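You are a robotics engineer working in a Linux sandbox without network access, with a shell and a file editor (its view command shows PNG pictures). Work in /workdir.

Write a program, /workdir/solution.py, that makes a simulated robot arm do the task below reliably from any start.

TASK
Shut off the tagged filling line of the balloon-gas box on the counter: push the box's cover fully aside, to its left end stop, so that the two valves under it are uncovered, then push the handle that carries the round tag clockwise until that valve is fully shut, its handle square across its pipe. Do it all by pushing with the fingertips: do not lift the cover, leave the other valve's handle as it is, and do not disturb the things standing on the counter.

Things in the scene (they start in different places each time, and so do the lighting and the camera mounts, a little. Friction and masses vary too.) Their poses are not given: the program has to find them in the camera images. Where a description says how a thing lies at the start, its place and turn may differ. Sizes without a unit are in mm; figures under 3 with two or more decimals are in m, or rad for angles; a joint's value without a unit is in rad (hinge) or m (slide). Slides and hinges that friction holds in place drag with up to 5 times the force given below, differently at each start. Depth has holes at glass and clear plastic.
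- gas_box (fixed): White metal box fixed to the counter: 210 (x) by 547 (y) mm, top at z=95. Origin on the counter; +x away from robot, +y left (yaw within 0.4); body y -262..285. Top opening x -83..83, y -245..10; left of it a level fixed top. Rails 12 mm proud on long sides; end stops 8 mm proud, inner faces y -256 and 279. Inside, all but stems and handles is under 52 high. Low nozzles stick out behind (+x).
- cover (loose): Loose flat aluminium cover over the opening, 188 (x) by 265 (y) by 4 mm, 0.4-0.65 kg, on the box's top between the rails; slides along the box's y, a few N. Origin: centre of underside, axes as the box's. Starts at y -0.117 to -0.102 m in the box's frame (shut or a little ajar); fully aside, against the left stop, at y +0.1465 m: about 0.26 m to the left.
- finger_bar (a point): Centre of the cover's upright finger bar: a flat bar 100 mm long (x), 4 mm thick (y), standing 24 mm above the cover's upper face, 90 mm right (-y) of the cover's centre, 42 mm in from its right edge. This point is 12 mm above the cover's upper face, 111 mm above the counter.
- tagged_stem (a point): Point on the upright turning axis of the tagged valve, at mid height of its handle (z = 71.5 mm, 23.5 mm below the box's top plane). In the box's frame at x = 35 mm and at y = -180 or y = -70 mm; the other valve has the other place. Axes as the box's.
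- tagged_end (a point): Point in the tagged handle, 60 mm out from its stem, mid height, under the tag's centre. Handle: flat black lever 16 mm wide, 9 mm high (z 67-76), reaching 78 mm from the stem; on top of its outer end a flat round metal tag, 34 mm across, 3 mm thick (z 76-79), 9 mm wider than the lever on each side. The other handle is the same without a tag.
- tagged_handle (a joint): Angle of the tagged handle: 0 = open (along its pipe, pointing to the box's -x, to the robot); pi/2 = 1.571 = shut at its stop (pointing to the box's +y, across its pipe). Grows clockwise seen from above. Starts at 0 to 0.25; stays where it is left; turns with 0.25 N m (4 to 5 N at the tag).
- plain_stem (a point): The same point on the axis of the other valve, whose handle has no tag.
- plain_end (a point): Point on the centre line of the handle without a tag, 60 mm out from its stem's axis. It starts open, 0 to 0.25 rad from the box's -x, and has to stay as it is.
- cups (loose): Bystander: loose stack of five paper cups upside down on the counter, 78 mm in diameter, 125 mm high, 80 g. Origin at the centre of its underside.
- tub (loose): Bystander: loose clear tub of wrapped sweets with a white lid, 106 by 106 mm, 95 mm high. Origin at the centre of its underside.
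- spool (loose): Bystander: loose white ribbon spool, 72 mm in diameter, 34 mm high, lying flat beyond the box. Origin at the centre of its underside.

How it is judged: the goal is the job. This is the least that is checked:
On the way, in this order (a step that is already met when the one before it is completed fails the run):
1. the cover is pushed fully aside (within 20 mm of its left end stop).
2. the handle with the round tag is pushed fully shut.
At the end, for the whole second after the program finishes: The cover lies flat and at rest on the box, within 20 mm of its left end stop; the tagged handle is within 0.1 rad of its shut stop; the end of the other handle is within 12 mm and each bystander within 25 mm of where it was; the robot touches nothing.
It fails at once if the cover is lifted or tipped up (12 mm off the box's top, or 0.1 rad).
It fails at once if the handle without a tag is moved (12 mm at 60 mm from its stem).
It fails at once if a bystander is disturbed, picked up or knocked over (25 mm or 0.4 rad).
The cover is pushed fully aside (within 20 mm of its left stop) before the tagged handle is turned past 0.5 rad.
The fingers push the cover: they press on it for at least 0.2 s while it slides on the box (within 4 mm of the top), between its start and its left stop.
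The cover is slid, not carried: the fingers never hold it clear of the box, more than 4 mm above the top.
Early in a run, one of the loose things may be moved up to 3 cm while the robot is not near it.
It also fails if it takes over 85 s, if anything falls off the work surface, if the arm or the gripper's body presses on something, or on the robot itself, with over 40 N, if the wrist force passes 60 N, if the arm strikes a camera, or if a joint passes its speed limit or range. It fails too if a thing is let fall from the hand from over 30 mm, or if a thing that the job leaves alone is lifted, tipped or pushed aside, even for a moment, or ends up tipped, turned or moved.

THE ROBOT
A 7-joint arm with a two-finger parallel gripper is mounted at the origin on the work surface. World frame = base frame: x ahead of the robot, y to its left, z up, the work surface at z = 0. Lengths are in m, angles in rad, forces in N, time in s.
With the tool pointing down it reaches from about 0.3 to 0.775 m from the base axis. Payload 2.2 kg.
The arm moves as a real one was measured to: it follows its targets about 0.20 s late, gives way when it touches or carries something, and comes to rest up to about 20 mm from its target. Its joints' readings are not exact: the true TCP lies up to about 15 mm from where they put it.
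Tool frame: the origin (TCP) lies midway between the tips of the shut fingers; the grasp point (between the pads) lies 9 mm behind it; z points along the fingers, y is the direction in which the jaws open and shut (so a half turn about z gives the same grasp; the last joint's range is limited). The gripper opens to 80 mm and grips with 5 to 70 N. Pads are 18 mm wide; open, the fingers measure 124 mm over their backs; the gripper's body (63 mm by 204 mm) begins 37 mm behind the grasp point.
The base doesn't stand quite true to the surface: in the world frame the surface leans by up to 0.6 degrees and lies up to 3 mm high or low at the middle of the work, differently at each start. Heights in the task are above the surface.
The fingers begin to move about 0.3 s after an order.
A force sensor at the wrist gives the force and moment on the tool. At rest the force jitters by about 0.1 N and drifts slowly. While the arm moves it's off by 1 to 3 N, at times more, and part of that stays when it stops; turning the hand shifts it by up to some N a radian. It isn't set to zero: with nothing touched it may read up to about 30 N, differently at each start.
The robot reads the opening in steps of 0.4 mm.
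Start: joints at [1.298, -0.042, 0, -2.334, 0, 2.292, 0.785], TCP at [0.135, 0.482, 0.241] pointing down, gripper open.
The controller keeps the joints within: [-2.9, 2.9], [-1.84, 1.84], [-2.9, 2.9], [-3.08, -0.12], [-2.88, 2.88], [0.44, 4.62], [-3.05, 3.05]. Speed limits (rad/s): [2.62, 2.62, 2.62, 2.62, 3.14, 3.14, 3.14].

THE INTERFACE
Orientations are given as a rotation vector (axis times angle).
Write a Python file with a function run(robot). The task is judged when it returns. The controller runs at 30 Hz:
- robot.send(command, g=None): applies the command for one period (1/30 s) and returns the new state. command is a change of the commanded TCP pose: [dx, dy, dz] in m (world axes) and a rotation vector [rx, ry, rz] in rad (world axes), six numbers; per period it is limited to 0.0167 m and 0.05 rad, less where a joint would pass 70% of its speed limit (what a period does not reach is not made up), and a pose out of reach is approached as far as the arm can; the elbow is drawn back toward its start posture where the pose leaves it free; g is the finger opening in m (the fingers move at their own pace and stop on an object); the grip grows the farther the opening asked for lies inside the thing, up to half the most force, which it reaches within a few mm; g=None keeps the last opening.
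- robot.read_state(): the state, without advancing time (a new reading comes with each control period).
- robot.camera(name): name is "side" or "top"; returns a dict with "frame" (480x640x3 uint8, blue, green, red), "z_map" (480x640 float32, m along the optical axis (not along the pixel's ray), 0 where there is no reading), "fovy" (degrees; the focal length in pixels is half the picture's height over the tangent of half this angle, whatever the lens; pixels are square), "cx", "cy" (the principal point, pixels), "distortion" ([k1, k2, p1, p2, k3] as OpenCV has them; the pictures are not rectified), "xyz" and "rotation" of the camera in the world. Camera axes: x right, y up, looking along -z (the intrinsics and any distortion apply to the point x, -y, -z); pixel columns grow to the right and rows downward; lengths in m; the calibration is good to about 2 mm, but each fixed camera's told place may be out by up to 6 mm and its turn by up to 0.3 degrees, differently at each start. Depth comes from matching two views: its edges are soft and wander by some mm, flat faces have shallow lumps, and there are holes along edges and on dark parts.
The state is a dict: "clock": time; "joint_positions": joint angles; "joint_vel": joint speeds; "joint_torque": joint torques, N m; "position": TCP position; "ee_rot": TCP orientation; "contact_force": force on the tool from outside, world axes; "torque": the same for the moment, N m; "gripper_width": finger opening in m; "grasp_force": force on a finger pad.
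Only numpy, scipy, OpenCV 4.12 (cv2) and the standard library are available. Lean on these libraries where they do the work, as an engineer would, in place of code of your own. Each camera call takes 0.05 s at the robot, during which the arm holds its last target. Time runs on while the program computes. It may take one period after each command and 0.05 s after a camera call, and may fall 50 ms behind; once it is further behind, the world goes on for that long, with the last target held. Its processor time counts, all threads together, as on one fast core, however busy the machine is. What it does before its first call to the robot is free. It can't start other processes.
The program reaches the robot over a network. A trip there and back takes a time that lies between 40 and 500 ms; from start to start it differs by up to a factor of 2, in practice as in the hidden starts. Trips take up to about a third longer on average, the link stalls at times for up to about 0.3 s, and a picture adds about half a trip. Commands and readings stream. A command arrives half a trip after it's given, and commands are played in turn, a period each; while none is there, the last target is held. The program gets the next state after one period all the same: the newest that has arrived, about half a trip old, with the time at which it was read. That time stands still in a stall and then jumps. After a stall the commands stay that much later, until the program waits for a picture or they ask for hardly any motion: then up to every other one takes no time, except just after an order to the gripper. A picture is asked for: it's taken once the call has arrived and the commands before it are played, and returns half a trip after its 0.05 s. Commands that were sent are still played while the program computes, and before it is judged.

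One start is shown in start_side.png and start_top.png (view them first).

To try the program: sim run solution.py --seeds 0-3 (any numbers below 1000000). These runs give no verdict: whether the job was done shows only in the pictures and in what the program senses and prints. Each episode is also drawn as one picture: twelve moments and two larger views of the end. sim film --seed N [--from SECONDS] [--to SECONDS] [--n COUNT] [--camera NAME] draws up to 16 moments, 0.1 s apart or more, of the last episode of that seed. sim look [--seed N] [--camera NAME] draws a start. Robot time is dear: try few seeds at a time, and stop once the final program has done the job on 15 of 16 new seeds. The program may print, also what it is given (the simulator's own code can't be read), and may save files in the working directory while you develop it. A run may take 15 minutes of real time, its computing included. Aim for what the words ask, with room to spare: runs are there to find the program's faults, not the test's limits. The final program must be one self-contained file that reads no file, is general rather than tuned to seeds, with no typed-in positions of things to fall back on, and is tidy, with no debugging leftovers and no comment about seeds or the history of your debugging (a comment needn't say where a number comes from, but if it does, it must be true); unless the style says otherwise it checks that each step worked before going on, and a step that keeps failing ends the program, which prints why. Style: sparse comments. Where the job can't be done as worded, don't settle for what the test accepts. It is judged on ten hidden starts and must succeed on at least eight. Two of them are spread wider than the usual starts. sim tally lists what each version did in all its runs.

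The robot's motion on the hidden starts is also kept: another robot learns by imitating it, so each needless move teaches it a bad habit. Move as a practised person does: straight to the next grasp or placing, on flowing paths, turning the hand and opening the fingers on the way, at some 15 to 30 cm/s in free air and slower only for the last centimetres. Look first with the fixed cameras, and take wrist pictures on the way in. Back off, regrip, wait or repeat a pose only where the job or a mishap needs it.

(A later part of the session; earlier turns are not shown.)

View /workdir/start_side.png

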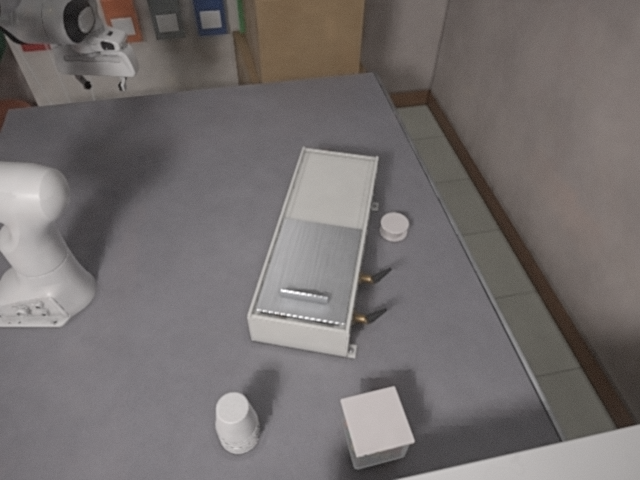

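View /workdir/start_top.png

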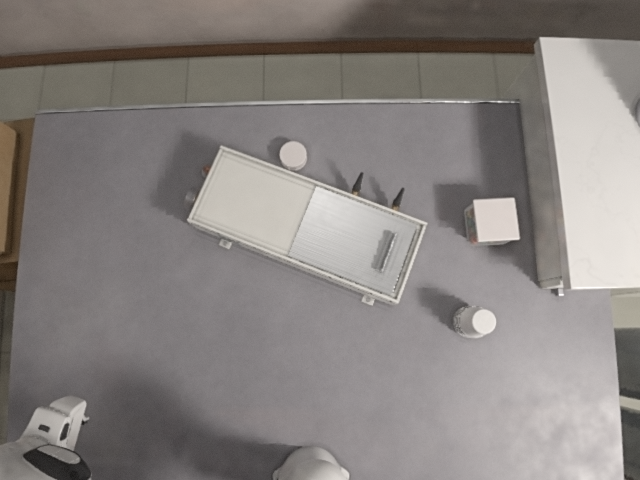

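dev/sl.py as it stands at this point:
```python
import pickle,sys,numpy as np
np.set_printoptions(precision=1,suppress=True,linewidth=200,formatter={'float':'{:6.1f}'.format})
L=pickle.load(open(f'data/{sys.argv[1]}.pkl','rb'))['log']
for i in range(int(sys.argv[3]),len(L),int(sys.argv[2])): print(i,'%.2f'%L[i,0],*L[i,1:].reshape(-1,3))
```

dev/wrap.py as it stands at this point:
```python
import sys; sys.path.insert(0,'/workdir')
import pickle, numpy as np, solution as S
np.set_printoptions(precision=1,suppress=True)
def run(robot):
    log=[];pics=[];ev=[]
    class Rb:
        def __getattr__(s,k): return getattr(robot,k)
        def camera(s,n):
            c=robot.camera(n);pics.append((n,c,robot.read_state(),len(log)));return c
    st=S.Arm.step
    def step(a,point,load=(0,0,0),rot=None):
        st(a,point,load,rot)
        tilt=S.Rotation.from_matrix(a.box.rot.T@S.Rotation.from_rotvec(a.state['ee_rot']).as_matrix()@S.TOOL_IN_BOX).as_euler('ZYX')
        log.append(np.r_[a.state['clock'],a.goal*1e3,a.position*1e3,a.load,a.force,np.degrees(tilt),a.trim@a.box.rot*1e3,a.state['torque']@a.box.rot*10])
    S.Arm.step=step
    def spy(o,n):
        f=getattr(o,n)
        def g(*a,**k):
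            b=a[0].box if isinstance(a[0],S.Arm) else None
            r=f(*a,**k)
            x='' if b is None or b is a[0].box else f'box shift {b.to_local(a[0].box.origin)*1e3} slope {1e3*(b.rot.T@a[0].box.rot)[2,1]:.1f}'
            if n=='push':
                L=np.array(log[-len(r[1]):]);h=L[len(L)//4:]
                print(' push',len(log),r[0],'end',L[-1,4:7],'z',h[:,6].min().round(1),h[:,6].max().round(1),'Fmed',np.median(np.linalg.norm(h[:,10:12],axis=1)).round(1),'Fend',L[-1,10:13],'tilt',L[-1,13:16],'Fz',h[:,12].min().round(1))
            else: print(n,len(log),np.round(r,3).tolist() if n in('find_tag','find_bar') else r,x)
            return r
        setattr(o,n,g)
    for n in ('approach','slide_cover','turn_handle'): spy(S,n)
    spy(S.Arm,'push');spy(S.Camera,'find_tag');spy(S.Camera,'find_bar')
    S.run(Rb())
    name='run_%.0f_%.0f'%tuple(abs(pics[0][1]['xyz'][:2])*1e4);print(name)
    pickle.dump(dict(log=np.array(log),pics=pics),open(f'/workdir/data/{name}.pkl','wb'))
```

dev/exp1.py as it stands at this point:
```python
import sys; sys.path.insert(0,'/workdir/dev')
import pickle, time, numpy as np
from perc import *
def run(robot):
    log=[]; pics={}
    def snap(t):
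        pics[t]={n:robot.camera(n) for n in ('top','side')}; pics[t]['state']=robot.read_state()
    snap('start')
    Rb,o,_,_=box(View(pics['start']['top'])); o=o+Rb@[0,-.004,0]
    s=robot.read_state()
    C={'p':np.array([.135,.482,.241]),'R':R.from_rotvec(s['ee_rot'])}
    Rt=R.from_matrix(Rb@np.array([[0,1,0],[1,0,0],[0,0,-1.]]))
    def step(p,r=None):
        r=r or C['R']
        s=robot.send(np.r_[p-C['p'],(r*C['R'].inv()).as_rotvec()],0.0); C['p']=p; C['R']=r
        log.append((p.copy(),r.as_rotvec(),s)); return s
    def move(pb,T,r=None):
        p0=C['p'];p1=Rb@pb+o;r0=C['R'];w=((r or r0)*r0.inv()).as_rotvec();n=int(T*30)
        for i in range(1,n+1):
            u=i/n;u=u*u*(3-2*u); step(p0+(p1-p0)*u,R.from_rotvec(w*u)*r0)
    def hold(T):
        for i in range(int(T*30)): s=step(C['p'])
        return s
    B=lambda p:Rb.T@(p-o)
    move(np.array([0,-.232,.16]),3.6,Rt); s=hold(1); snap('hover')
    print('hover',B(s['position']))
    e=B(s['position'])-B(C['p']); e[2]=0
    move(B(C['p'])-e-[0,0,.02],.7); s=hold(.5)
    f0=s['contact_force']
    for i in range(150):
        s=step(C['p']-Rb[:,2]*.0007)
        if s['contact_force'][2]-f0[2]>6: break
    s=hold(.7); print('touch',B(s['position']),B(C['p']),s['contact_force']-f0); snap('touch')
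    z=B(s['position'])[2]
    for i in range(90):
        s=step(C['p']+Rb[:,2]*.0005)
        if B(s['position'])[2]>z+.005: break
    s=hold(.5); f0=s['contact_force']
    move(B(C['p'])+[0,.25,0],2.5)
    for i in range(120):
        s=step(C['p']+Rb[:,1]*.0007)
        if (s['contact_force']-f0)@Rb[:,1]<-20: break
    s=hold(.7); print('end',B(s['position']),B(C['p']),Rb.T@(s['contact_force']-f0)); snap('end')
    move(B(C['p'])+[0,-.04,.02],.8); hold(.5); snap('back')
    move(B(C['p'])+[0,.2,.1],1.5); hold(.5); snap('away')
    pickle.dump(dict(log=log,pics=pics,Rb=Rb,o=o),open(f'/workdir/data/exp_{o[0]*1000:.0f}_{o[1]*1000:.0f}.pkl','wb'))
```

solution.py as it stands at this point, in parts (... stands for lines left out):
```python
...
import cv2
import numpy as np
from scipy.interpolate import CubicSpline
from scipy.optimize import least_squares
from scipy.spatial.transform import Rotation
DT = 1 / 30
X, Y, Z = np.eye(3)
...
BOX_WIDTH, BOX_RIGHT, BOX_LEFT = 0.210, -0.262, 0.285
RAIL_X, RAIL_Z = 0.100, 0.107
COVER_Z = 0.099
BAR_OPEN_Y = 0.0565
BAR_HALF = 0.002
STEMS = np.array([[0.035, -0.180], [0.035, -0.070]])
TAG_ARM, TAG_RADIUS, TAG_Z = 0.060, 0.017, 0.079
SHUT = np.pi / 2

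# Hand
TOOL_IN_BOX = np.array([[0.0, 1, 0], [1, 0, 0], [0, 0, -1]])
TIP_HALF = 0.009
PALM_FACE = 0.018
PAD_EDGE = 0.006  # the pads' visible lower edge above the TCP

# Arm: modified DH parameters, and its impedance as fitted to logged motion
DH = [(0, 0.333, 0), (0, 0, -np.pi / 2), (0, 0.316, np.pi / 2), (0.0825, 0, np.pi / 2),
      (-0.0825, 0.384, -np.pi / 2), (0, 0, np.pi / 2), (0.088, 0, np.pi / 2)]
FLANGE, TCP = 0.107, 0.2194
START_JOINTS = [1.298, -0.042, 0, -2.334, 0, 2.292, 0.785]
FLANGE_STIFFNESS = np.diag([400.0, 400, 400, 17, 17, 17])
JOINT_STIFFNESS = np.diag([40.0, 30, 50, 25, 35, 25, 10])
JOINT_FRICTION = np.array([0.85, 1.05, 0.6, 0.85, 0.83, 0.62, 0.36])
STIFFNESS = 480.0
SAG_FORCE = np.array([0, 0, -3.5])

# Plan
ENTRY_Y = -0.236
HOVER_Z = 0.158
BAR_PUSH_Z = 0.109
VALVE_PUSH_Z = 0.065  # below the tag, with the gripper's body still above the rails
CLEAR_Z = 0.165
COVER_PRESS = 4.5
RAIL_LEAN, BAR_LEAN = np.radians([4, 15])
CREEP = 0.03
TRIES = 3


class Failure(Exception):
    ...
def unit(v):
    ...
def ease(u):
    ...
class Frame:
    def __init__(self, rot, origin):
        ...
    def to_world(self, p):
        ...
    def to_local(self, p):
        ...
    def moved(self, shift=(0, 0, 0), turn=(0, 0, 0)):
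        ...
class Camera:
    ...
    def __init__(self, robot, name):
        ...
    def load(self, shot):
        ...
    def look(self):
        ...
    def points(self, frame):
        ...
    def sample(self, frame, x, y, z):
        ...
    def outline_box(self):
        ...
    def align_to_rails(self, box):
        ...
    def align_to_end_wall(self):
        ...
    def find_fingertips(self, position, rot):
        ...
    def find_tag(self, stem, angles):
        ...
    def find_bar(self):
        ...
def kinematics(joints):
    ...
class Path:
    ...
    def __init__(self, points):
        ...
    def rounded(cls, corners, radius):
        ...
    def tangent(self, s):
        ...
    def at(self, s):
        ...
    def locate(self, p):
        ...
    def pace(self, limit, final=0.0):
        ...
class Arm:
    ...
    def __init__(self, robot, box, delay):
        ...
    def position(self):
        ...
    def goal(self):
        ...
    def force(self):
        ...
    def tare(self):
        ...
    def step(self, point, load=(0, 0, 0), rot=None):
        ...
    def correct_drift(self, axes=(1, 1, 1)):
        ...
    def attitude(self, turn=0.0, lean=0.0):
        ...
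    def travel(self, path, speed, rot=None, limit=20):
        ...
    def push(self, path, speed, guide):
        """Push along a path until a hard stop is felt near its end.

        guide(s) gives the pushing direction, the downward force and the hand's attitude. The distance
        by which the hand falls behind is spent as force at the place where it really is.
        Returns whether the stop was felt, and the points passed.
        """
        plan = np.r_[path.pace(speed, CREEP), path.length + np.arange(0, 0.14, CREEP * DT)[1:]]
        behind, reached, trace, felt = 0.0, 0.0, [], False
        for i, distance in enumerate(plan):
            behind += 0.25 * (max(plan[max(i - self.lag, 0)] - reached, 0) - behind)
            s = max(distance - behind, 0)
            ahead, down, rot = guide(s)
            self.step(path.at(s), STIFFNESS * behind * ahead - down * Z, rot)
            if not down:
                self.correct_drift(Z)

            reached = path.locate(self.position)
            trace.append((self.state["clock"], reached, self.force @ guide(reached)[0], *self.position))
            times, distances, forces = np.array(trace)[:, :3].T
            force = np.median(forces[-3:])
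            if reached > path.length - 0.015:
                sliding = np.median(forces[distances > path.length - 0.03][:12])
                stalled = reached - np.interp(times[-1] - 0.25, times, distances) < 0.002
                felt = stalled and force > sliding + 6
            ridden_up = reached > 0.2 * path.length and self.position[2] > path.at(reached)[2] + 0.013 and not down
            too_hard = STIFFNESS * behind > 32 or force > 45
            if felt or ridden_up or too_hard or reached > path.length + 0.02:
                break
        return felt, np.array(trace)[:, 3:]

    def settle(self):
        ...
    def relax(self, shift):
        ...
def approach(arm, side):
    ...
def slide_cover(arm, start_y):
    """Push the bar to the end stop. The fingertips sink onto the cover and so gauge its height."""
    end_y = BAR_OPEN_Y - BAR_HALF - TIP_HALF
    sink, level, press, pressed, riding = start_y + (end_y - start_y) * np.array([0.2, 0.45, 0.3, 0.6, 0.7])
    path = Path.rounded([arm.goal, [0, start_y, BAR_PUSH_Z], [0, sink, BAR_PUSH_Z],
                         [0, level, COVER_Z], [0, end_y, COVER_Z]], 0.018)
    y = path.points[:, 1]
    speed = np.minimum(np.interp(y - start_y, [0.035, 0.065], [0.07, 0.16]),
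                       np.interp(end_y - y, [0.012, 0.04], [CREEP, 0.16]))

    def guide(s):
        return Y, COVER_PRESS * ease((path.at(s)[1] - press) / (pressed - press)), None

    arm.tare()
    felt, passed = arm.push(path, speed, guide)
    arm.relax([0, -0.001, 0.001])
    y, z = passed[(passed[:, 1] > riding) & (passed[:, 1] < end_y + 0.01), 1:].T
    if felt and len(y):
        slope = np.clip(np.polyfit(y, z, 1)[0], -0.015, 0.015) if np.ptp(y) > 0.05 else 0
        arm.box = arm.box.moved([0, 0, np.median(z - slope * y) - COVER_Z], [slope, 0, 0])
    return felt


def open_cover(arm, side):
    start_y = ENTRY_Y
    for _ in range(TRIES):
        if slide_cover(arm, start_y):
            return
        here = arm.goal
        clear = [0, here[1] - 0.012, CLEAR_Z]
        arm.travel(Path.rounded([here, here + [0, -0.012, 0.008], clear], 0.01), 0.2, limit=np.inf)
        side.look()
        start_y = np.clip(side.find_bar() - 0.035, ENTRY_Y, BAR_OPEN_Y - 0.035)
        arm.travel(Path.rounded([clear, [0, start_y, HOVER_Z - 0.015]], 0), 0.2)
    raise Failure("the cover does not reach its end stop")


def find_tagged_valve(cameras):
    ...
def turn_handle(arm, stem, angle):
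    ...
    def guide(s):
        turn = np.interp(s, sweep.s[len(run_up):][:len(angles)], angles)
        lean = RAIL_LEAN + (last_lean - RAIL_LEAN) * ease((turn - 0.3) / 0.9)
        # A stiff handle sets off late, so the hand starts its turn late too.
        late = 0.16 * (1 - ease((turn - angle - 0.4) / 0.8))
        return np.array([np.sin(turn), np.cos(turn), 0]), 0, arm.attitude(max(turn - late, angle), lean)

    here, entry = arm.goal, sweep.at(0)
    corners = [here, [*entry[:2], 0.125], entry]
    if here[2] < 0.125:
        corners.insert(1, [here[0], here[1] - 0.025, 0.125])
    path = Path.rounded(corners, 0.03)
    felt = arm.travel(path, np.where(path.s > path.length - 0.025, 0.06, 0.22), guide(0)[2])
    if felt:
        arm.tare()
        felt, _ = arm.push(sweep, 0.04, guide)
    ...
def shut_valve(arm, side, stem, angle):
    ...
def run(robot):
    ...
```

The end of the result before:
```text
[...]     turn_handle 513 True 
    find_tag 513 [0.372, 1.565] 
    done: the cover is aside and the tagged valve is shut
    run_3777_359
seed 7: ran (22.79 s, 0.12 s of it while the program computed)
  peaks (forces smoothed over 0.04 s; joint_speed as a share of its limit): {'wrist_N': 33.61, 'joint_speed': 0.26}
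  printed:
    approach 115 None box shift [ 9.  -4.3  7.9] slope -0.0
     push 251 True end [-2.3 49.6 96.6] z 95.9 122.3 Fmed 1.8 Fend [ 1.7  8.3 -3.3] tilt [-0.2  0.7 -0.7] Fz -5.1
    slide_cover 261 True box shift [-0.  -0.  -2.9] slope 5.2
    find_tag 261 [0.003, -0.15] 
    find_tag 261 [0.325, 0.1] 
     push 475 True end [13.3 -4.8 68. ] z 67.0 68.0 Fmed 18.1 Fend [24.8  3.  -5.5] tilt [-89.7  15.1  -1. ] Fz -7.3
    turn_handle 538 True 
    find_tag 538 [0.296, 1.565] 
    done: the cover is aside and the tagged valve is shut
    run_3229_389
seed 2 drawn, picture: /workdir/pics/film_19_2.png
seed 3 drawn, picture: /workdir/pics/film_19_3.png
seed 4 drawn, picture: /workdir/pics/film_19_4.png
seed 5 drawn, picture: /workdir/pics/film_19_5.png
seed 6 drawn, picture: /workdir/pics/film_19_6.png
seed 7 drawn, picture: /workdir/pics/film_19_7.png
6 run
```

```bash
cd /workdir; python3 dev/sl.py run_3777_359 5 125 | cut -c1-175|sed -n 1,72p; python3 dev/sl.py run_3229_389 5 320 |cut -c1-175 | sed -n 1,36p
```

View /workdir/pics/film_19_6.png

```text
125 5.62 [  -1.7 -224.5  138.6] [  -5.2 -222.3  137.7] [   0.0    0.0    0.0] [   0.0    0.8    0.0] [  -0.2    0.1    0.7] [   0.3    0.3   -0.1] [   2.3    1.1    1.7]
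130 5.80 [  -1.1 -228.6  128.0] [  -5.1 -222.0  137.7] [   0.0    0.0    0.0] [   0.3    0.7    0.2] [  -0.2    0.1    0.7] [   0.3    0.3   -0.0] [   2.5    1.1    1.6]
135 5.91 [  -0.5 -231.1  116.8] [  -4.9 -221.6  137.4] [   0.0    0.0    0.0] [  -0.1    0.4    0.1] [  -0.2    0.0    0.8] [   0.3    0.3    0.1] [   2.6    1.1    1.7]
140 6.12 [  -0.1 -225.0  109.9] [  -4.2 -222.9  134.4] [   0.0    0.0    0.0] [   0.5    0.4   -0.3] [  -0.4   -0.2    1.0] [   0.3    0.3    0.2] [   2.6    1.3    1.7]
145 6.27 [   0.0 -214.0  109.0] [  -3.6 -226.9  126.8] [   0.0    0.3    0.0] [   0.2    0.5   -0.6] [  -0.4   -0.2    0.9] [   0.3    0.3    0.3] [   2.3    1.3    1.5]
150 6.47 [  -0.0 -202.5  109.0] [  -3.0 -228.8  114.3] [   0.0    0.4    0.0] [   0.2    1.5    0.8] [  -0.4   -0.0    0.7] [   0.3    0.3    0.3] [   1.7    1.4    1.6]
155 6.63 [   0.0 -187.3  108.8] [  -1.5 -219.3  108.6] [   0.0    0.1    0.0] [   0.4    1.2    1.3] [  -0.3    0.1    0.7] [   0.3    0.3    0.3] [   2.7    1.2    1.9]
160 6.79 [  -0.0 -163.9  106.7] [  -0.1 -208.3  107.9] [   0.0    0.0    0.0] [  -0.3    0.3   -0.4] [   0.0    0.2    0.3] [   0.3    0.3    0.3] [   2.7    1.1    1.8]
165 6.92 [   0.0 -137.5  103.0] [   0.2 -201.9  108.0] [   0.0    0.0   -0.3] [   0.2    1.9    0.5] [   0.1    0.3   -0.0] [   0.3    0.3    0.4] [   0.5    1.1    1.6]
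170 7.10 [  -0.0 -114.3  100.0] [   0.3 -187.9  107.9] [   0.0    1.6   -1.9] [   0.5    2.1   -0.3] [   0.0    0.3   -0.2] [   0.3    0.3    0.4] [  -0.2    1.3    1.7]
175 7.24 [   0.0  -89.4   99.0] [   0.8 -169.9  107.8] [   0.0    2.4   -3.7] [   0.5    2.3   -0.6] [   0.0    0.2   -0.2] [   0.3    0.3    0.4] [  -0.6    1.2    1.9]
180 7.46 [   0.0  -64.1   99.0] [   0.6 -133.7  105.6] [   0.0    3.1   -4.5] [   0.2    2.2   -1.1] [   0.1    0.2   -0.1] [   0.3    0.3    0.4] [   0.1    0.8    1.5]
185 7.62 [  -0.0  -33.6   99.0] [  -2.1 -107.0  102.9] [   0.0    1.2   -4.5] [  -0.2    2.3   -0.3] [   0.2    0.3    0.1] [   0.3    0.3    0.4] [   0.4    0.9    1.6]
190 7.77 [  -0.0   -6.3   99.0] [  -4.2  -83.2  101.4] [   0.0    0.9   -4.5] [  -1.3    2.2   -0.9] [   0.2    0.4    0.2] [   0.3    0.3    0.4] [   0.1   -1.3    1.4]
195 7.95 [   0.0   15.0   99.0] [  -7.0  -55.6  100.1] [   0.0    1.1   -4.5] [  -1.3    2.2   -0.2] [   0.2    0.3    0.1] [   0.3    0.3    0.4] [  -0.1   -1.6    1.6]
200 8.11 [   0.0   26.4   99.0] [  -8.6  -31.5   99.5] [   0.0    1.5   -4.5] [   0.2    2.3   -0.7] [   0.1    0.3   -0.0] [   0.3    0.3    0.4] [   0.3    1.3    1.5]
205 8.28 [  -0.0   30.4   99.0] [  -5.2   -4.0   98.8] [   0.0    2.4   -4.5] [   0.5    1.5   -0.9] [   0.2   -0.1    0.0] [   0.3    0.3    0.4] [   0.7    1.2    1.8]
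210 8.46 [  -0.0   35.3   99.0] [  -3.2   17.9   96.7] [   0.0    2.4   -4.5] [   1.3    1.9   -3.9] [   0.2    0.3   -0.0] [   0.3    0.3    0.4] [  -0.3    1.9    1.6]
215 8.62 [  -0.0   42.4   99.0] [  -2.1   28.7   96.8] [   0.0    1.5   -4.5] [   0.1    1.4   -2.4] [   0.2    0.4    0.0] [   0.3    0.3    0.4] [   0.3    0.9    2.0]
220 8.78 [  -0.0   47.0   99.0] [  -1.7   33.4   96.8] [   0.0    1.2   -4.5] [   0.5    2.1   -2.8] [   0.2    0.4    0.0] [   0.3    0.3    0.4] [  -0.6    1.6    1.9]
225 8.96 [   0.0   50.7   99.0] [  -1.7   37.0   96.8] [   0.0    1.8   -4.5] [   0.5    2.0   -2.3] [   0.1    0.4   -0.1] [   0.3    0.3    0.4] [  -0.6    1.5    1.8]
230 9.12 [  -0.0   55.1   99.0] [  -1.6   41.2   96.8] [   0.0    2.1   -4.5] [   0.2    2.1   -2.0] [   0.1    0.4   -0.1] [   0.3    0.3    0.4] [  -0.4    1.4    1.9]
235 9.30 [  -0.0   60.2   99.0] [  -1.5   46.4   96.9] [   0.0    2.1   -4.5] [  -0.2    2.7   -2.4] [   0.0    0.4   -0.1] [   0.3    0.3    0.4] [  -0.5    1.3    1.7]
240 9.46 [  -0.0   64.0   99.0] [  -1.8   47.4   96.9] [   0.0    2.6   -4.5] [   0.9    6.0   -2.7] [  -0.1    0.5   -0.3] [   0.3    0.3    0.4] [  -6.6    2.6    1.5]
245 9.57 [  -0.0   65.1   99.0] [  -2.0   47.7   96.9] [   0.0    4.5   -4.5] [   1.0    6.6   -3.3] [  -0.2    0.6   -0.4] [   0.3    0.3    0.4] [  -8.6    3.2    1.6]
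250 9.80 [  -0.2   63.6   98.9] [  -2.3   48.1   97.0] [   0.0    5.1   -4.0] [   1.5   10.1   -3.6] [  -0.4    0.7   -0.7] [   0.3    0.3    0.4] [ -15.0    3.7    1.6]
255 9.96 [  -1.8   51.0   98.2] [  -2.3   48.2   97.0] [   0.0    1.2   -1.0] [   2.4   12.0   -3.5] [  -0.4    0.8   -0.8] [   0.3    0.3    0.4] [ -19.1    4.1    2.1]
260 10.48 [  -2.2   45.0  100.7] [  -1.7   44.1   99.4] [   0.0    0.0    0.0] [  -0.0   -0.2    0.3] [  -0.1    0.2    0.3] [   0.3    0.3    0.4] [   2.8    0.8    1.8]
265 10.76 [  -2.2   38.8  106.9] [  -1.3   41.2  100.2] [   0.0    0.0    0.0] [   0.8    0.7    0.2] [  -0.1    0.1    0.3] [   0.3    0.5    0.6] [   2.7    1.3    1.6]
270 10.92 [  -2.7   25.8  118.0] [  -1.6   41.6  100.3] [   0.0    0.0    0.0] [   0.4    0.4    0.3] [  -0.0    0.1    0.4] [   0.2    0.7    0.7] [   2.8    1.2    1.6]
275 11.08 [  -6.4    4.8  124.2] [  -1.4   40.9  101.3] [   0.0    0.0    0.0] [   0.2    0.4    0.5] [  -0.0    0.1    0.4] [   0.1    0.8    0.9] [   2.9    1.3    1.7]
280 11.23 [ -13.6  -24.6  125.0] [  -0.9   35.8  106.1] [   0.0    0.0    0.0] [   0.1    0.0    0.7] [  -0.2    0.3    0.4] [   0.1    1.0    1.0] [   3.2    1.2    1.7]
285 11.43 [ -20.9  -53.9  125.0] [  -0.7   20.5  118.2] [   0.0    0.0    0.0] [   0.3   -0.4    0.5] [  -1.2    0.6    0.5] [  -0.1    1.1    1.2] [   3.5    0.9    2.0]
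290 11.59 [ -26.0  -74.0  124.1] [  -4.3   -1.8  125.2] [   0.0    0.0    0.0] [  -0.5    0.8   -0.6] [  -3.1    1.2    0.5] [  -0.1    1.1    1.2] [   3.5    0.7    1.5]
295 11.73 [ -29.3  -87.0  117.2] [ -10.5  -28.0  126.1] [   0.0    0.0    0.0] [  -0.6   -0.1    0.7] [  -5.6    2.1    0.3] [  -0.1    1.1    1.2] [   3.0    0.6    1.3]
300 11.93 [ -30.8  -93.3  103.3] [ -19.2  -62.3  125.6] [   0.0    0.0    0.0] [  -1.4    1.6    0.5] [  -8.9    3.1   -0.0] [  -0.1    1.1    1.2] [   2.3    0.6    1.1]
305 12.08 [ -31.0  -93.9   89.1] [ -25.0  -79.8  124.2] [   0.0    0.0    0.0] [   0.1    1.2   -0.3] [ -10.7    3.7    0.1] [  -0.4    1.2    1.1] [   2.3    0.5    0.7]
310 12.21 [ -31.0  -93.9   79.1] [ -28.4  -87.6  119.6] [   0.0    0.0    0.0] [  -0.5    0.7   -0.2] [ -11.5    3.9    0.2] [  -0.5    1.3    1.0] [   2.5    0.2    0.7]
315 12.43 [ -31.0  -93.9   69.2] [ -32.5  -94.1  103.7] [   0.0    0.0    0.0] [  -0.5    0.7    0.2] [ -12.5    4.0    0.2] [  -0.5    1.4    0.9] [   2.7    0.2    0.9]
320 12.58 [ -31.0  -93.9   65.0] [ -33.8  -95.0   90.6] [   0.0    0.0    0.0] [  -0.9    1.1    1.1] [ -12.8    4.2   -0.0] [  -0.3    1.5    0.9] [   2.8    0.1    0.6]
325 12.75 [ -30.4  -91.2   65.0] [ -33.9  -95.1   82.9] [   0.2    0.8    0.0] [   0.6   -0.1   -0.6] [ -12.8    4.2   -0.1] [  -0.3    1.5    0.9] [   2.8    0.0    0.6]
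330 12.92 [ -28.9  -84.9   65.0] [ -33.9  -94.3   75.1] [   0.2    0.9    0.0] [   0.3   -0.3   -1.2] [ -12.8    4.1   -0.0] [  -0.3    1.5    0.9] [   2.7    0.1    0.5]
335 13.08 [ -29.0  -78.0   65.0] [ -34.7  -93.9   67.2] [   0.2    0.7    0.0] [  -0.3    0.1   -0.0] [ -12.8    4.2   -0.1] [  -0.3    1.5    0.9] [   2.7    0.3    0.6]
340 13.24 [ -29.4  -72.5   65.0] [ -35.1  -91.9   64.6] [   0.5    1.2    0.0] [   0.1    0.2   -0.3] [ -12.7    4.3   -0.0] [  -0.3    1.5    0.9] [   2.3    0.3    0.7]
345 13.40 [ -29.4  -67.1   65.0] [ -31.2  -84.7   66.2] [   0.8    1.7    0.0] [   0.0   -0.3   -0.1] [ -12.8    4.0    0.2] [  -0.3    1.5    0.9] [   2.8    0.3    0.7]
350 13.58 [ -28.7  -60.3   65.0] [ -29.8  -81.6   66.5] [   1.0    1.5    0.0] [   1.1    4.5   -1.7] [ -13.1    3.9    0.3] [  -0.3    1.5    0.7] [  -6.5    2.2    1.3]
355 13.75 [ -28.4  -58.1   65.0] [ -29.9  -81.4   66.5] [   2.2    3.2    0.0] [   0.6    7.2   -1.6] [ -13.5    4.2    0.2] [  -0.3    1.5    0.6] [ -12.5    2.0    2.2]
360 13.90 [ -28.2  -57.5   65.0] [ -30.2  -81.3   66.6] [   3.9    5.6    0.0] [   1.6    8.3   -1.5] [ -15.6    4.7   -0.1] [  -0.3    1.5    0.5] [ -14.4    3.2    2.3]
365 14.07 [ -28.1  -57.0   65.0] [ -31.0  -80.8   66.6] [   5.7    8.0    0.0] [   2.4   12.3   -1.7] [ -20.7    5.7   -0.7] [  -0.3    1.5    0.4] [ -23.2    5.5    3.3]
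370 14.20 [ -28.0  -56.5   65.0] [ -31.5  -80.3   66.6] [   7.5   10.3    0.0] [   3.9   12.9   -2.4] [ -23.7    6.4   -1.0] [  -0.3    1.5    0.2] [ -24.8    9.4    3.8]
375 14.40 [ -27.9  -55.8   65.0] [ -31.7  -79.0   66.7] [   9.3   12.5    0.0] [   6.7   13.7   -2.5] [ -25.6    6.9   -1.2] [  -0.3    1.5    0.1] [ -25.4   14.5    4.4]
380 14.57 [ -27.3  -53.3   65.0] [ -31.7  -74.3   66.8] [  11.0   13.7    0.0] [   8.0   13.5   -2.7] [ -26.2    7.1   -1.1] [  -0.3    1.5   -0.1] [ -24.8   17.7    4.6]
385 14.59 [ -26.5  -50.5   65.0] [ -31.6  -73.3   66.8] [  12.8   14.5    0.0] [   8.1   12.9   -2.6] [ -26.2    7.1   -1.0] [  -0.3    1.5   -0.2] [ -24.6   18.1    4.5]
390 14.93 [ -24.6  -45.5   65.0] [ -29.2  -59.1   67.0] [  14.4   13.8    0.0] [   9.9   11.8   -1.6] [ -27.0    7.3   -0.5] [  -0.3    1.5   -0.4] [ -22.0   21.1    4.3]
395 15.08 [ -20.3  -36.9   65.0] [ -27.5  -53.6   67.1] [  15.1   10.7    0.0] [   9.6   11.2   -1.9] [ -27.8    7.5   -0.3] [  -0.3    1.5   -0.5] [ -20.6   21.1    4.2]
400 15.25 [ -17.7  -32.8   65.0] [ -25.6  -48.4   67.2] [  16.0    9.6    0.0] [  10.2   10.3   -1.2] [ -30.0    8.0   -0.0] [  -0.3    1.5   -0.7] [ -19.4   22.7    4.2]
405 15.42 [ -15.0  -29.3   65.0] [ -22.3  -42.4   67.4] [  16.9    8.6    0.0] [  10.0    9.8   -0.9] [ -32.0    8.4    0.3] [  -0.3    1.5   -0.9] [ -19.6   22.1    4.5]
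410 15.59 [ -11.2  -25.0   65.0] [ -18.7  -35.3   67.6] [  17.3    7.0    0.0] [  10.6    8.9   -0.8] [ -39.9   10.3    0.7] [  -0.3    1.5   -1.1] [ -16.1   24.6    4.8]
415 15.74 [  -6.6  -20.7   65.0] [ -14.7  -29.2   67.7] [  17.2    5.1    0.0] [  10.6    8.1   -1.6] [ -47.4   12.0    0.9] [  -0.3    1.5   -1.3] [ -14.0   25.3    5.2]
420 15.91 [  -1.1  -16.6   65.0] [ -10.8  -24.5   68.0] [  16.8    3.1    0.0] [  10.4    8.0   -1.0] [ -53.4   13.2    0.9] [  -0.3    1.5   -1.6] [ -13.4   25.1    5.3]
425 16.07 [   3.6  -13.7   65.0] [  -8.0  -21.5   68.2] [  16.7    1.6    0.0] [  12.3    6.4   -2.3] [ -58.9   14.2    0.6] [  -0.3    1.5   -1.8] [ -10.0   27.8    5.7]
430 16.19 [   8.7  -11.1   65.0] [  -4.1  -18.4   68.1] [  16.5    0.1    0.0] [  11.8    6.5   -2.9] [ -63.2   14.5    0.9] [  -0.3    1.5   -2.1] [  -7.3   28.8    6.0]
435 16.43 [  15.2  -11.0   65.0] [   4.1  -13.1   68.3] [  15.7    0.0    0.0] [  11.5    3.6   -2.9] [ -72.9   14.8    1.2] [  -0.3    1.5   -2.3] [  -2.4   30.0    5.9]
440 16.57 [  21.9  -11.0   65.0] [   8.3  -10.9   68.4] [  14.9    0.0    0.0] [  11.4    2.9   -3.2] [ -78.4   15.0    1.1] [  -0.3    1.5   -2.6] [   0.3   30.4    5.7]
445 16.75 [  26.9  -11.0   65.0] [  11.2   -9.3   68.3] [  14.9    0.0    0.0] [  18.8    4.9   -8.7] [ -84.2   15.2    0.5] [  -0.3    1.5   -2.9] [   0.8   44.8    9.9]
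450 16.88 [  26.3  -10.8   65.3] [  11.3   -8.9   68.4] [  14.1    0.0    0.0] [  21.6    3.8  -11.7] [ -87.6   15.3   -0.3] [  -0.3    1.5   -3.1] [   2.3   50.0   11.0]
455 17.05 [  13.4   -9.4   67.6] [  11.3   -8.6   68.6] [   3.4    0.0    0.0] [  20.2    4.1   -9.7] [ -89.3   15.2   -0.8] [  -0.3    1.5   -3.1] [   2.7   47.1   10.4]
460 17.22 [   8.7   -8.9   68.9] [  11.3   -8.5   68.8] [   0.0    0.0    0.0] [  20.8    5.0   -7.3] [ -89.7   15.0   -1.1] [  -0.3    1.5   -3.1] [  -0.6   48.0   10.3]
465 17.41 [   4.1   -8.9   74.4] [  11.4   -8.5   68.9] [   0.0    0.0    0.0] [  22.9    4.1   -7.9] [ -89.7   14.8   -1.6] [  -0.3    1.4   -3.2] [   0.6   53.2   11.3]
470 17.58 [   1.9   -8.9   88.4] [  10.6   -8.3   68.6] [   0.0    0.0    0.0] [   8.2    5.7   -5.3] [ -89.8   14.8   -1.4] [  -0.3    1.4   -3.3] [  -2.8   22.8    3.5]
475 17.74 [   1.3   -8.9  110.1] [   9.5   -7.4   67.5] [   0.0    0.0    0.0] [  -2.5    3.9   -0.8] [ -89.8   14.9   -0.4] [  -0.3    1.3   -3.3] [  -1.6    0.5   -2.4]
480 17.91 [   1.3   -7.5  126.8] [   6.3   -4.9   65.7] [   0.0    0.0    0.0] [  -2.7    3.6   -0.6] [ -89.7   15.0   -0.3] [  -0.2    1.1   -3.1] [  -1.4    0.5   -2.4]
320 13.38 [ -27.5 -101.9   66.3] [ -26.5  -99.3  113.9] [   0.0    0.0    0.0] [  -0.4    1.3   -0.0] [  -5.4    4.1    0.1] [  -0.9    1.1    1.0] [  -2.5   -2.2    0.2]
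325 13.55 [ -27.5 -101.5   65.0] [ -29.1 -103.4   98.9] [   0.0    0.2    0.0] [   0.2    0.4    0.5] [  -5.7    4.2    0.1] [  -0.9    1.2    1.0] [  -2.5   -2.2    0.3]
330 13.65 [ -27.0  -97.0   65.0] [ -29.7 -104.0   90.5] [   0.1    1.0    0.0] [   0.5    0.5    0.1] [  -5.7    4.2   -0.0] [  -0.9    1.2    1.0] [  -2.4   -2.3    0.4]
335 13.89 [ -26.4  -90.7   65.0] [ -30.6 -103.1   74.7] [   0.1    1.1    0.0] [   0.5   -0.2    0.5] [  -5.7    4.2   -0.1] [  -0.9    1.2    1.0] [  -2.2   -2.3    0.5]
340 14.03 [ -28.0  -83.7   65.0] [ -31.2 -102.8   68.1] [   0.2    0.9    0.0] [   0.2   -0.6    0.3] [  -5.7    4.2   -0.1] [  -0.9    1.2    1.0] [  -2.1   -2.4    0.2]
345 14.19 [ -29.1  -77.3   65.0] [ -32.0 -101.8   64.8] [   0.3    0.9    0.0] [   0.7    0.7   -0.4] [  -5.6    4.3   -0.1] [  -0.9    1.2    1.0] [  -2.6   -1.9    0.5]
350 14.38 [ -29.5  -70.8   65.0] [ -28.8  -93.6   66.7] [   0.4    1.0    0.0] [   0.1   -0.5    0.1] [  -5.7    3.9    0.3] [  -0.9    1.2    0.9] [  -2.3   -2.4    0.4]
355 14.57 [ -29.1  -63.2   65.0] [ -27.9  -85.4   67.3] [   0.3    0.5    0.0] [  -0.1   -0.2    0.2] [  -5.8    4.0    0.4] [  -0.9    1.2    0.8] [  -2.5   -2.3    0.3]
360 14.72 [ -28.1  -56.7   65.0] [ -28.2  -83.4   67.1] [   0.4    0.5    0.0] [  -0.2    4.5   -1.0] [  -6.1    4.1    0.3] [  -0.9    1.2    0.6] [ -12.4   -2.8    1.4]
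365 14.88 [ -27.7  -54.8   65.0] [ -28.6  -83.2   67.1] [   1.8    2.3    0.0] [   0.6    6.2   -2.3] [  -9.2    4.2    0.1] [  -0.9    1.2    0.4] [ -15.5   -0.6    1.5]
370 15.07 [ -27.5  -54.0   65.0] [ -29.6  -82.9   67.2] [   3.5    4.5    0.0] [  -0.0    9.3   -1.9] [ -15.4    4.8   -0.5] [  -0.9    1.2    0.2] [ -21.8   -1.1    2.0]
375 15.22 [ -27.3  -53.4   65.0] [ -30.6  -82.4   67.1] [   5.4    6.7    0.0] [   1.2   12.0   -2.3] [ -21.6    6.1   -0.9] [  -0.9    1.2    0.1] [ -27.0    1.6    3.0]
380 15.38 [ -27.2  -52.9   65.0] [ -31.3  -81.9   67.1] [   7.3    8.9    0.0] [   3.6   14.3   -3.2] [ -26.8    7.2   -1.3] [  -0.9    1.2   -0.1] [ -30.8    6.2    4.4]
385 15.55 [ -27.0  -52.2   65.0] [ -31.5  -81.2   67.1] [   9.2   11.0    0.0] [   6.1   17.0   -4.0] [ -29.1    7.7   -1.6] [  -0.9    1.2   -0.3] [ -36.4   11.3    5.8]
390 15.72 [ -26.8  -51.6   65.0] [ -31.6  -80.2   67.1] [  11.2   13.2    0.0] [   8.2   17.6   -3.5] [ -30.3    7.9   -1.7] [  -0.9    1.2   -0.5] [ -37.1   16.4    6.2]
395 15.89 [ -26.2  -49.6   65.0] [ -31.8  -75.8   67.2] [  13.1   14.4    0.0] [  11.0   16.7   -3.7] [ -30.9    8.1   -1.6] [  -0.9    1.2   -0.7] [ -36.4   21.7    6.8]
400 16.02 [ -24.5  -45.2   65.0] [ -31.9  -70.1   67.2] [  14.8   14.1    0.0] [  11.8   16.2   -3.2] [ -31.3    8.3   -1.4] [  -0.9    1.2   -0.8] [ -34.6   21.6    6.5]
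405 16.16 [ -22.3  -40.5   65.0] [ -31.3  -63.9   67.2] [  16.4   13.3    0.0] [  12.3   15.0   -2.7] [ -31.8    8.4   -1.2] [  -0.9    1.2   -1.0] [ -32.6   22.9    6.4]
410 16.39 [ -19.7  -35.8   65.0] [ -28.8  -53.2   67.2] [  17.3   11.7    0.0] [  12.5   13.8   -1.6] [ -32.8    8.7   -0.7] [  -0.9    1.2   -1.2] [ -30.0   23.8    6.1]
415 16.57 [ -15.3  -29.7   65.0] [ -26.0  -45.2   67.1] [  17.4    9.1    0.0] [  13.2   12.3   -1.3] [ -35.8    9.4   -0.1] [  -0.9    1.2   -1.4] [ -27.6   25.1    6.3]
420 16.73 [ -10.7  -24.5   65.0] [ -22.6  -37.6   67.2] [  17.4    6.8    0.0] [  12.8   11.5   -0.7] [ -40.7   10.6    0.4] [  -0.9    1.2   -1.6] [ -25.8   25.2    6.7]
425 16.85 [  -6.8  -20.9   65.0] [ -20.1  -33.3   67.2] [  17.8    5.3    0.0] [  14.1   11.2   -1.0] [ -44.5   11.5    0.6] [  -0.9    1.2   -1.7] [ -23.6   27.5    7.0]
430 17.02 [  -2.6  -17.6   65.0] [ -17.3  -28.3   67.3] [  18.0    3.8    0.0] [  14.8   10.0   -1.4] [ -51.1   13.2    0.6] [  -0.9    1.2   -1.9] [ -20.8   28.5    8.0]
435 17.23 [   2.9  -14.1   65.0] [ -11.7  -21.4   67.3] [  17.6    1.9    0.0] [  16.3    7.7   -3.5] [ -61.0   14.7    0.7] [  -0.9    1.2   -2.1] [ -14.9   32.0    8.6]
440 17.40 [   9.6  -11.0   65.0] [  -6.9  -16.7   67.4] [  16.5    0.0    0.0] [  17.5    6.4   -3.2] [ -67.8   15.0    0.8] [  -0.9    1.2   -2.3] [ -11.4   32.7    8.6]
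445 17.53 [  14.9  -11.0   65.0] [  -3.9  -14.2   67.5] [  16.4    0.0    0.0] [  18.0    4.4   -2.6] [ -72.0   15.1    0.8] [  -0.9    1.2   -2.5] [  -8.7   33.9    8.6]
450 17.73 [  19.5  -11.0   65.0] [   0.2  -11.2   67.6] [  16.5    0.0    0.0] [  18.2    3.6   -3.0] [ -78.0   15.2    0.6] [  -0.9    1.2   -2.7] [  -5.6   34.2    8.7]
455 17.89 [  24.3  -11.0   65.0] [   4.7   -8.3   67.7] [  16.6    0.0    0.0] [  17.8    2.3   -3.2] [ -84.2   15.2    0.4] [  -0.9    1.2   -2.9] [  -3.6   34.1    8.1]
460 18.03 [  28.4  -11.0   65.0] [   7.7   -6.6   67.9] [  17.1    0.0    0.0] [  17.6    2.2   -2.9] [ -88.1   15.3   -0.1] [  -0.9    1.2   -3.2] [  -2.7   33.9    8.0]
465 18.18 [  31.2  -11.0   65.0] [  11.5   -5.3   67.9] [  18.1    0.0    0.0] [  17.8    1.9   -2.6] [ -89.3   15.4   -0.2] [  -0.9    1.2   -3.4] [  -1.7   33.7    7.8]
470 18.38 [  34.0  -11.0   65.0] [  13.2   -4.7   67.9] [  19.2    0.0    0.0] [  22.6    3.5   -5.2] [ -89.7   15.2   -0.6] [  -0.9    1.2   -3.7] [  -4.1   43.3   10.4]
475 18.55 [  34.2  -10.8   65.1] [  13.3   -4.8   68.0] [  20.1    0.0    0.0] [  25.6    3.2   -5.9] [ -89.7   15.0   -1.1] [  -0.9    1.2   -3.9] [  -2.7   49.3   11.8]
480 18.72 [  19.6   -7.0   66.9] [  13.5   -4.8   68.0] [   7.3    0.0    0.0] [  28.4    3.2   -6.7] [ -89.7   14.9   -1.6] [  -0.9    1.2   -3.9] [  -2.5   55.1   13.4]
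485 18.90 [  11.1   -4.8   68.2] [  13.7   -4.8   68.1] [   0.0    0.0    0.0] [  31.1    3.5   -7.3] [ -89.7   14.8   -2.0] [  -0.9    1.2   -3.9] [  -2.6   60.9   14.7]
490 19.06 [   6.8   -4.8   72.6] [  13.8   -4.8   68.1] [   0.0    0.0    0.0] [  33.5    3.9   -7.5] [ -89.6   14.8   -2.3] [  -0.9    1.1   -3.9] [  -2.9   66.3   16.0]
495 19.23 [   4.2   -4.8   84.5] [  12.7   -4.4   67.8] [   0.0    0.0    0.0] [  17.4    5.8   -6.5] [ -89.8   14.9   -2.1] [  -0.9    1.1   -4.0] [  -7.7   33.7    7.7]
```

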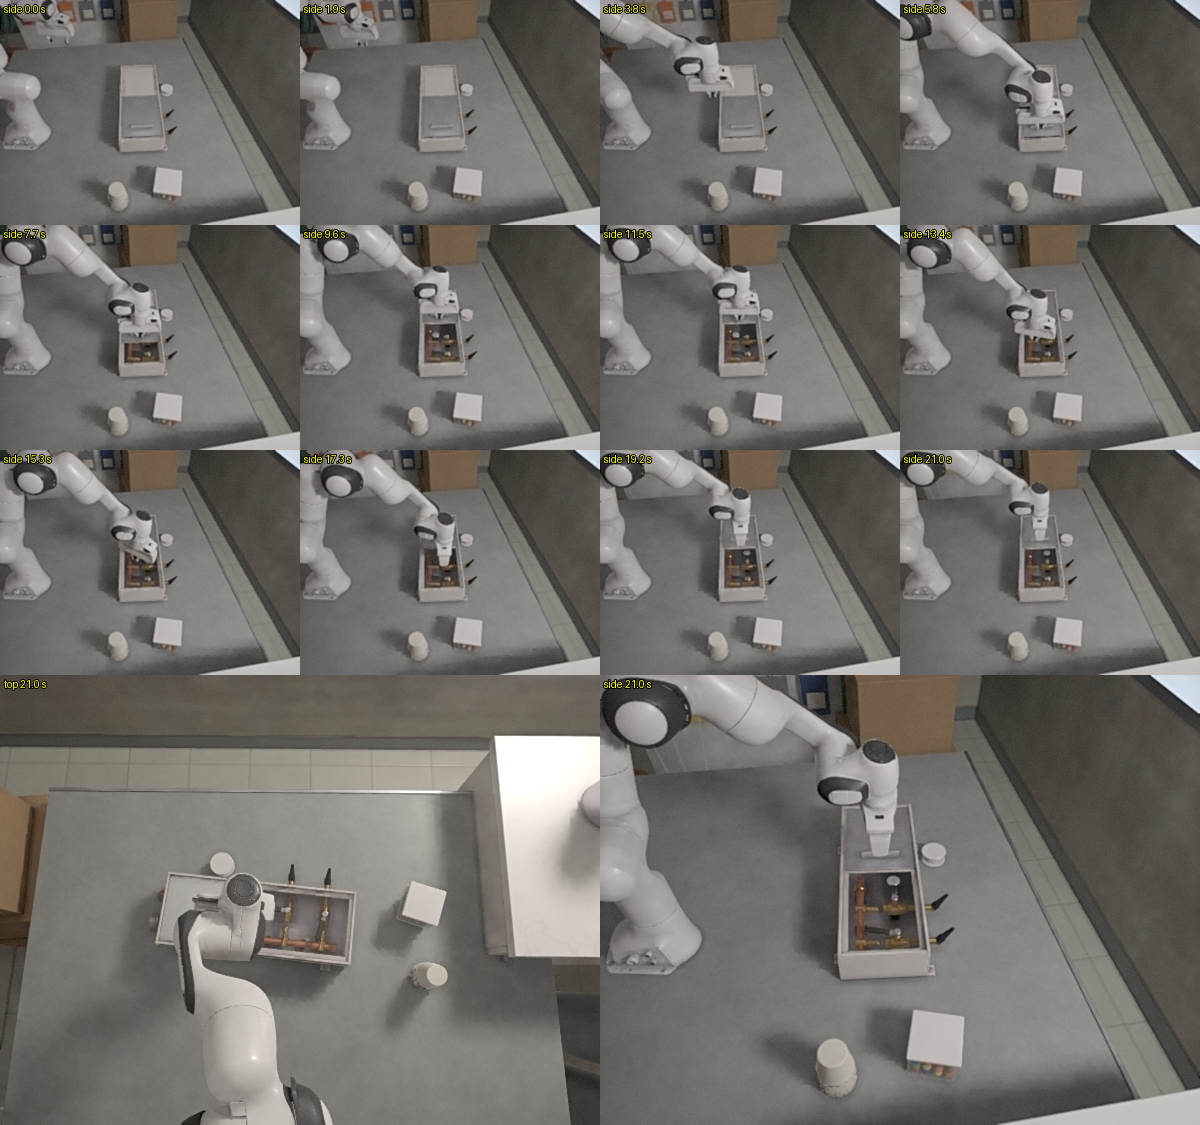

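```bash
cd /workdir; python3 - <<'E'
s=open('solution.py').read()
def rep(a,b):
    global s
    assert s.count(a)==1,a
    s=s.replace(a,b)
def cut(a,b,new):
    global s
    i=s.index(a);j=s.index(b,i);s=s[:i]+new+s[j:]
rep("PAD_EDGE = 0.006","PAD_EDGE = 0.0055")
rep("HOVER_Z = 0.158","HOVER_Z = 0.166")
rep("COVER_PRESS = 4.5","COVER_PRESS = 5.5")
rep("The fingertips sink onto the cover and so gauge its height.","The fingertips sink onto the cover, so the stop gauges y and z.")
cut("    sink, level","    y = path.points",'''    sink, level, press, pressed = start_y + (end_y - start_y) * np.array([0.2, 0.45, 0.3, 0.6])
    corners = [arm.goal, [0, start_y, 0.126], [0, start_y, BAR_PUSH_Z], [0, sink, BAR_PUSH_Z],
               [0, level, COVER_Z], [0, end_y, COVER_Z]]
    path = Path.rounded(corners, 0.018)
''')
cut("    felt, passed","    return felt\n",'''    felt = arm.push(path, speed, guide)
    _, y, z = arm.position
    arm.relax([0, -0.001, 0.001])
    if felt:
        arm.box = arm.box.moved([0, np.clip(y - end_y, -0.006, 0.006), z - COVER_Z])
''')
rep("HOVER_Z - 0.015]], 0)","0.145]], 0)")
rep("felt, _ = arm.push(sweep, 0.04,","felt = arm.push(sweep, 0.036,")
rep("late = 0.16","late = 0.22")
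rep("Returns whether the stop was felt, and the points passed.","Returns whether the stop was felt.")
rep("guide(reached)[0], *self.position))","guide(reached)[0]))")
rep("np.array(trace)[:, :3].T","np.array(trace).T")
rep("return felt, np.array(trace)[:, 3:]","return felt")
open('solution.py','w').write(s)
w=open('dev/wrap.py').read()
w=w.replace("            r=f(*a,**k)","            n0=len(log);r=f(*a,**k)").replace("log[-len(r[1]):]","log[n0:]").replace("len(log),r[0],","len(log),r,")
open('dev/wrap.py','w').write(w)
E
cat > dev/fault.py <<'E'
import sys; sys.path.insert(0,'/workdir'); sys.path.insert(0,'/workdir/dev')
import solution as S, wrap
def run(robot):
    # cut the first push of each kind short, to exercise the retries
    push=S.Arm.push; n=[0]
    def short(a,path,speed,guide):
        n[0]+=1
        if n[0] in (1,3):
            k=int(len(path.points)*.6); push(a,S.Path(path.points[:k]),speed if S.np.ndim(speed)==0 else speed[:k],guide); return False
        return push(a,path,speed,guide)
    S.Arm.push=short
    wrap.run(robot)
E
sim run dev/fault.py --seeds 7-8
```

```text
seed 7: ran (40.03 s, 0.12 s of it while the program computed)
  peaks (forces smoothed over 0.04 s; joint_speed as a share of its limit): {'wrist_N': 18.43, 'joint_speed': 0.26}
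  printed:
    approach 115 None box shift [ 8.  -4.   2.4] slope -0.0
     push 231 False end [ -0.9 -67.6  98.4] z 98.1 145.4 Fmed 1.5 Fend [-0.1  2.6 -4.4] tilt [ 0.1  0.2 -0. ] Fz -16.3
    slide_cover 241 False 
    find_bar 271 -0.043 
     push 390 True end [-1.6 48.8 99. ] z 98.5 143.6 Fmed 2.1 Fend [ 2.2  8.3 -6.7] tilt [-0.1  0.6 -0.4] Fz -7.2
    slide_cover 400 True box shift [0.  3.3 0. ] slope -0.0
    find_tag 400 [0.002, -0.15] 
    find_tag 400 [0.33, 0.1] 
     push 593 False end [ -8.8 -22.2  67.7] z 66.4 67.7 Fmed 17.9 Fend [15.3  8.8 -2.3] tilt [-61.9  14.4   0.9] Fz -2.3
    turn_handle 659 False 
    find_tag 659 [0.291, 1.445] 
     push 760 True end [  6.  -13.2  67. ] z 63.5 70.9 Fmed 0.9 Fend [ 7.5  3.2 -3.4] tilt [-82.7  14.6  -0.4] Fz -3.4
    turn_handle 826 True 
    find_tag 826 [0.29, 1.445] 
     push 925 True end [  6.2 -14.9  67.4] z 63.9 74.3 Fmed 0.7 Fend [ 6.1  3.  -2.5] tilt [-82.7  14.7  -0.5] Fz -3.6
    turn_handle 990 True 
    find_tag 990 [0.285, 1.445] 
    stopped: the tagged handle does not reach its stop
    run_3229_389
seed 8: ran (33.3 s, 0.12 s of it while the program computed)
  peaks (forces smoothed over 0.04 s; joint_speed as a share of its limit): {'wrist_N': 16.12, 'joint_speed': 0.31}
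  printed:
    approach 116 None box shift [ 6.   0.4 10.5] slope -0.0
     push 226 False end [ -1.3 -64.5  97.4] z 97.3 139.0 Fmed 0.8 Fend [ 0.2  0.7 -4. ] tilt [-0.   0.4 -0.1] Fz -9.7
    slide_cover 236 False 
    find_bar 266 -0.047 
     push 385 True end [-0.3 48.  97.7] z 97.2 143.2 Fmed 1.5 Fend [ 1.1  8.  -5.5] tilt [-0.3  0.3 -0.2] Fz -22.8
    slide_cover 395 True box shift [ 0.   2.5 -1.3] slope -0.0
    find_tag 395 [0.228, 0.2] 
    find_tag 395 [0.034, -0.15] 
     push 589 False end [  -7.3 -129.    65.4] z 64.4 65.4 Fmed 12.3 Fend [13.6 -1.1  2.4] tilt [-65.1   4.5  -0.3] Fz -0.9
    turn_handle 655 False 
    find_tag 655 [0.191, 1.49] 
     push 750 True end [   6.3 -122.3   68.5] z 64.3 76.0 Fmed 0.7 Fend [ 6.7  3.  -2. ] tilt [-85.6   4.2  -0.1] Fz -2.9
    turn_handle 815 True 
    find_tag 815 [0.185, 1.55] 
    done: the cover is aside and the tagged valve is shut
    run_3680_102
seed 7 drawn, picture: /workdir/pics/film_21_7.png
seed 8 drawn, picture: /workdir/pics/film_21_8.png
2 run
```

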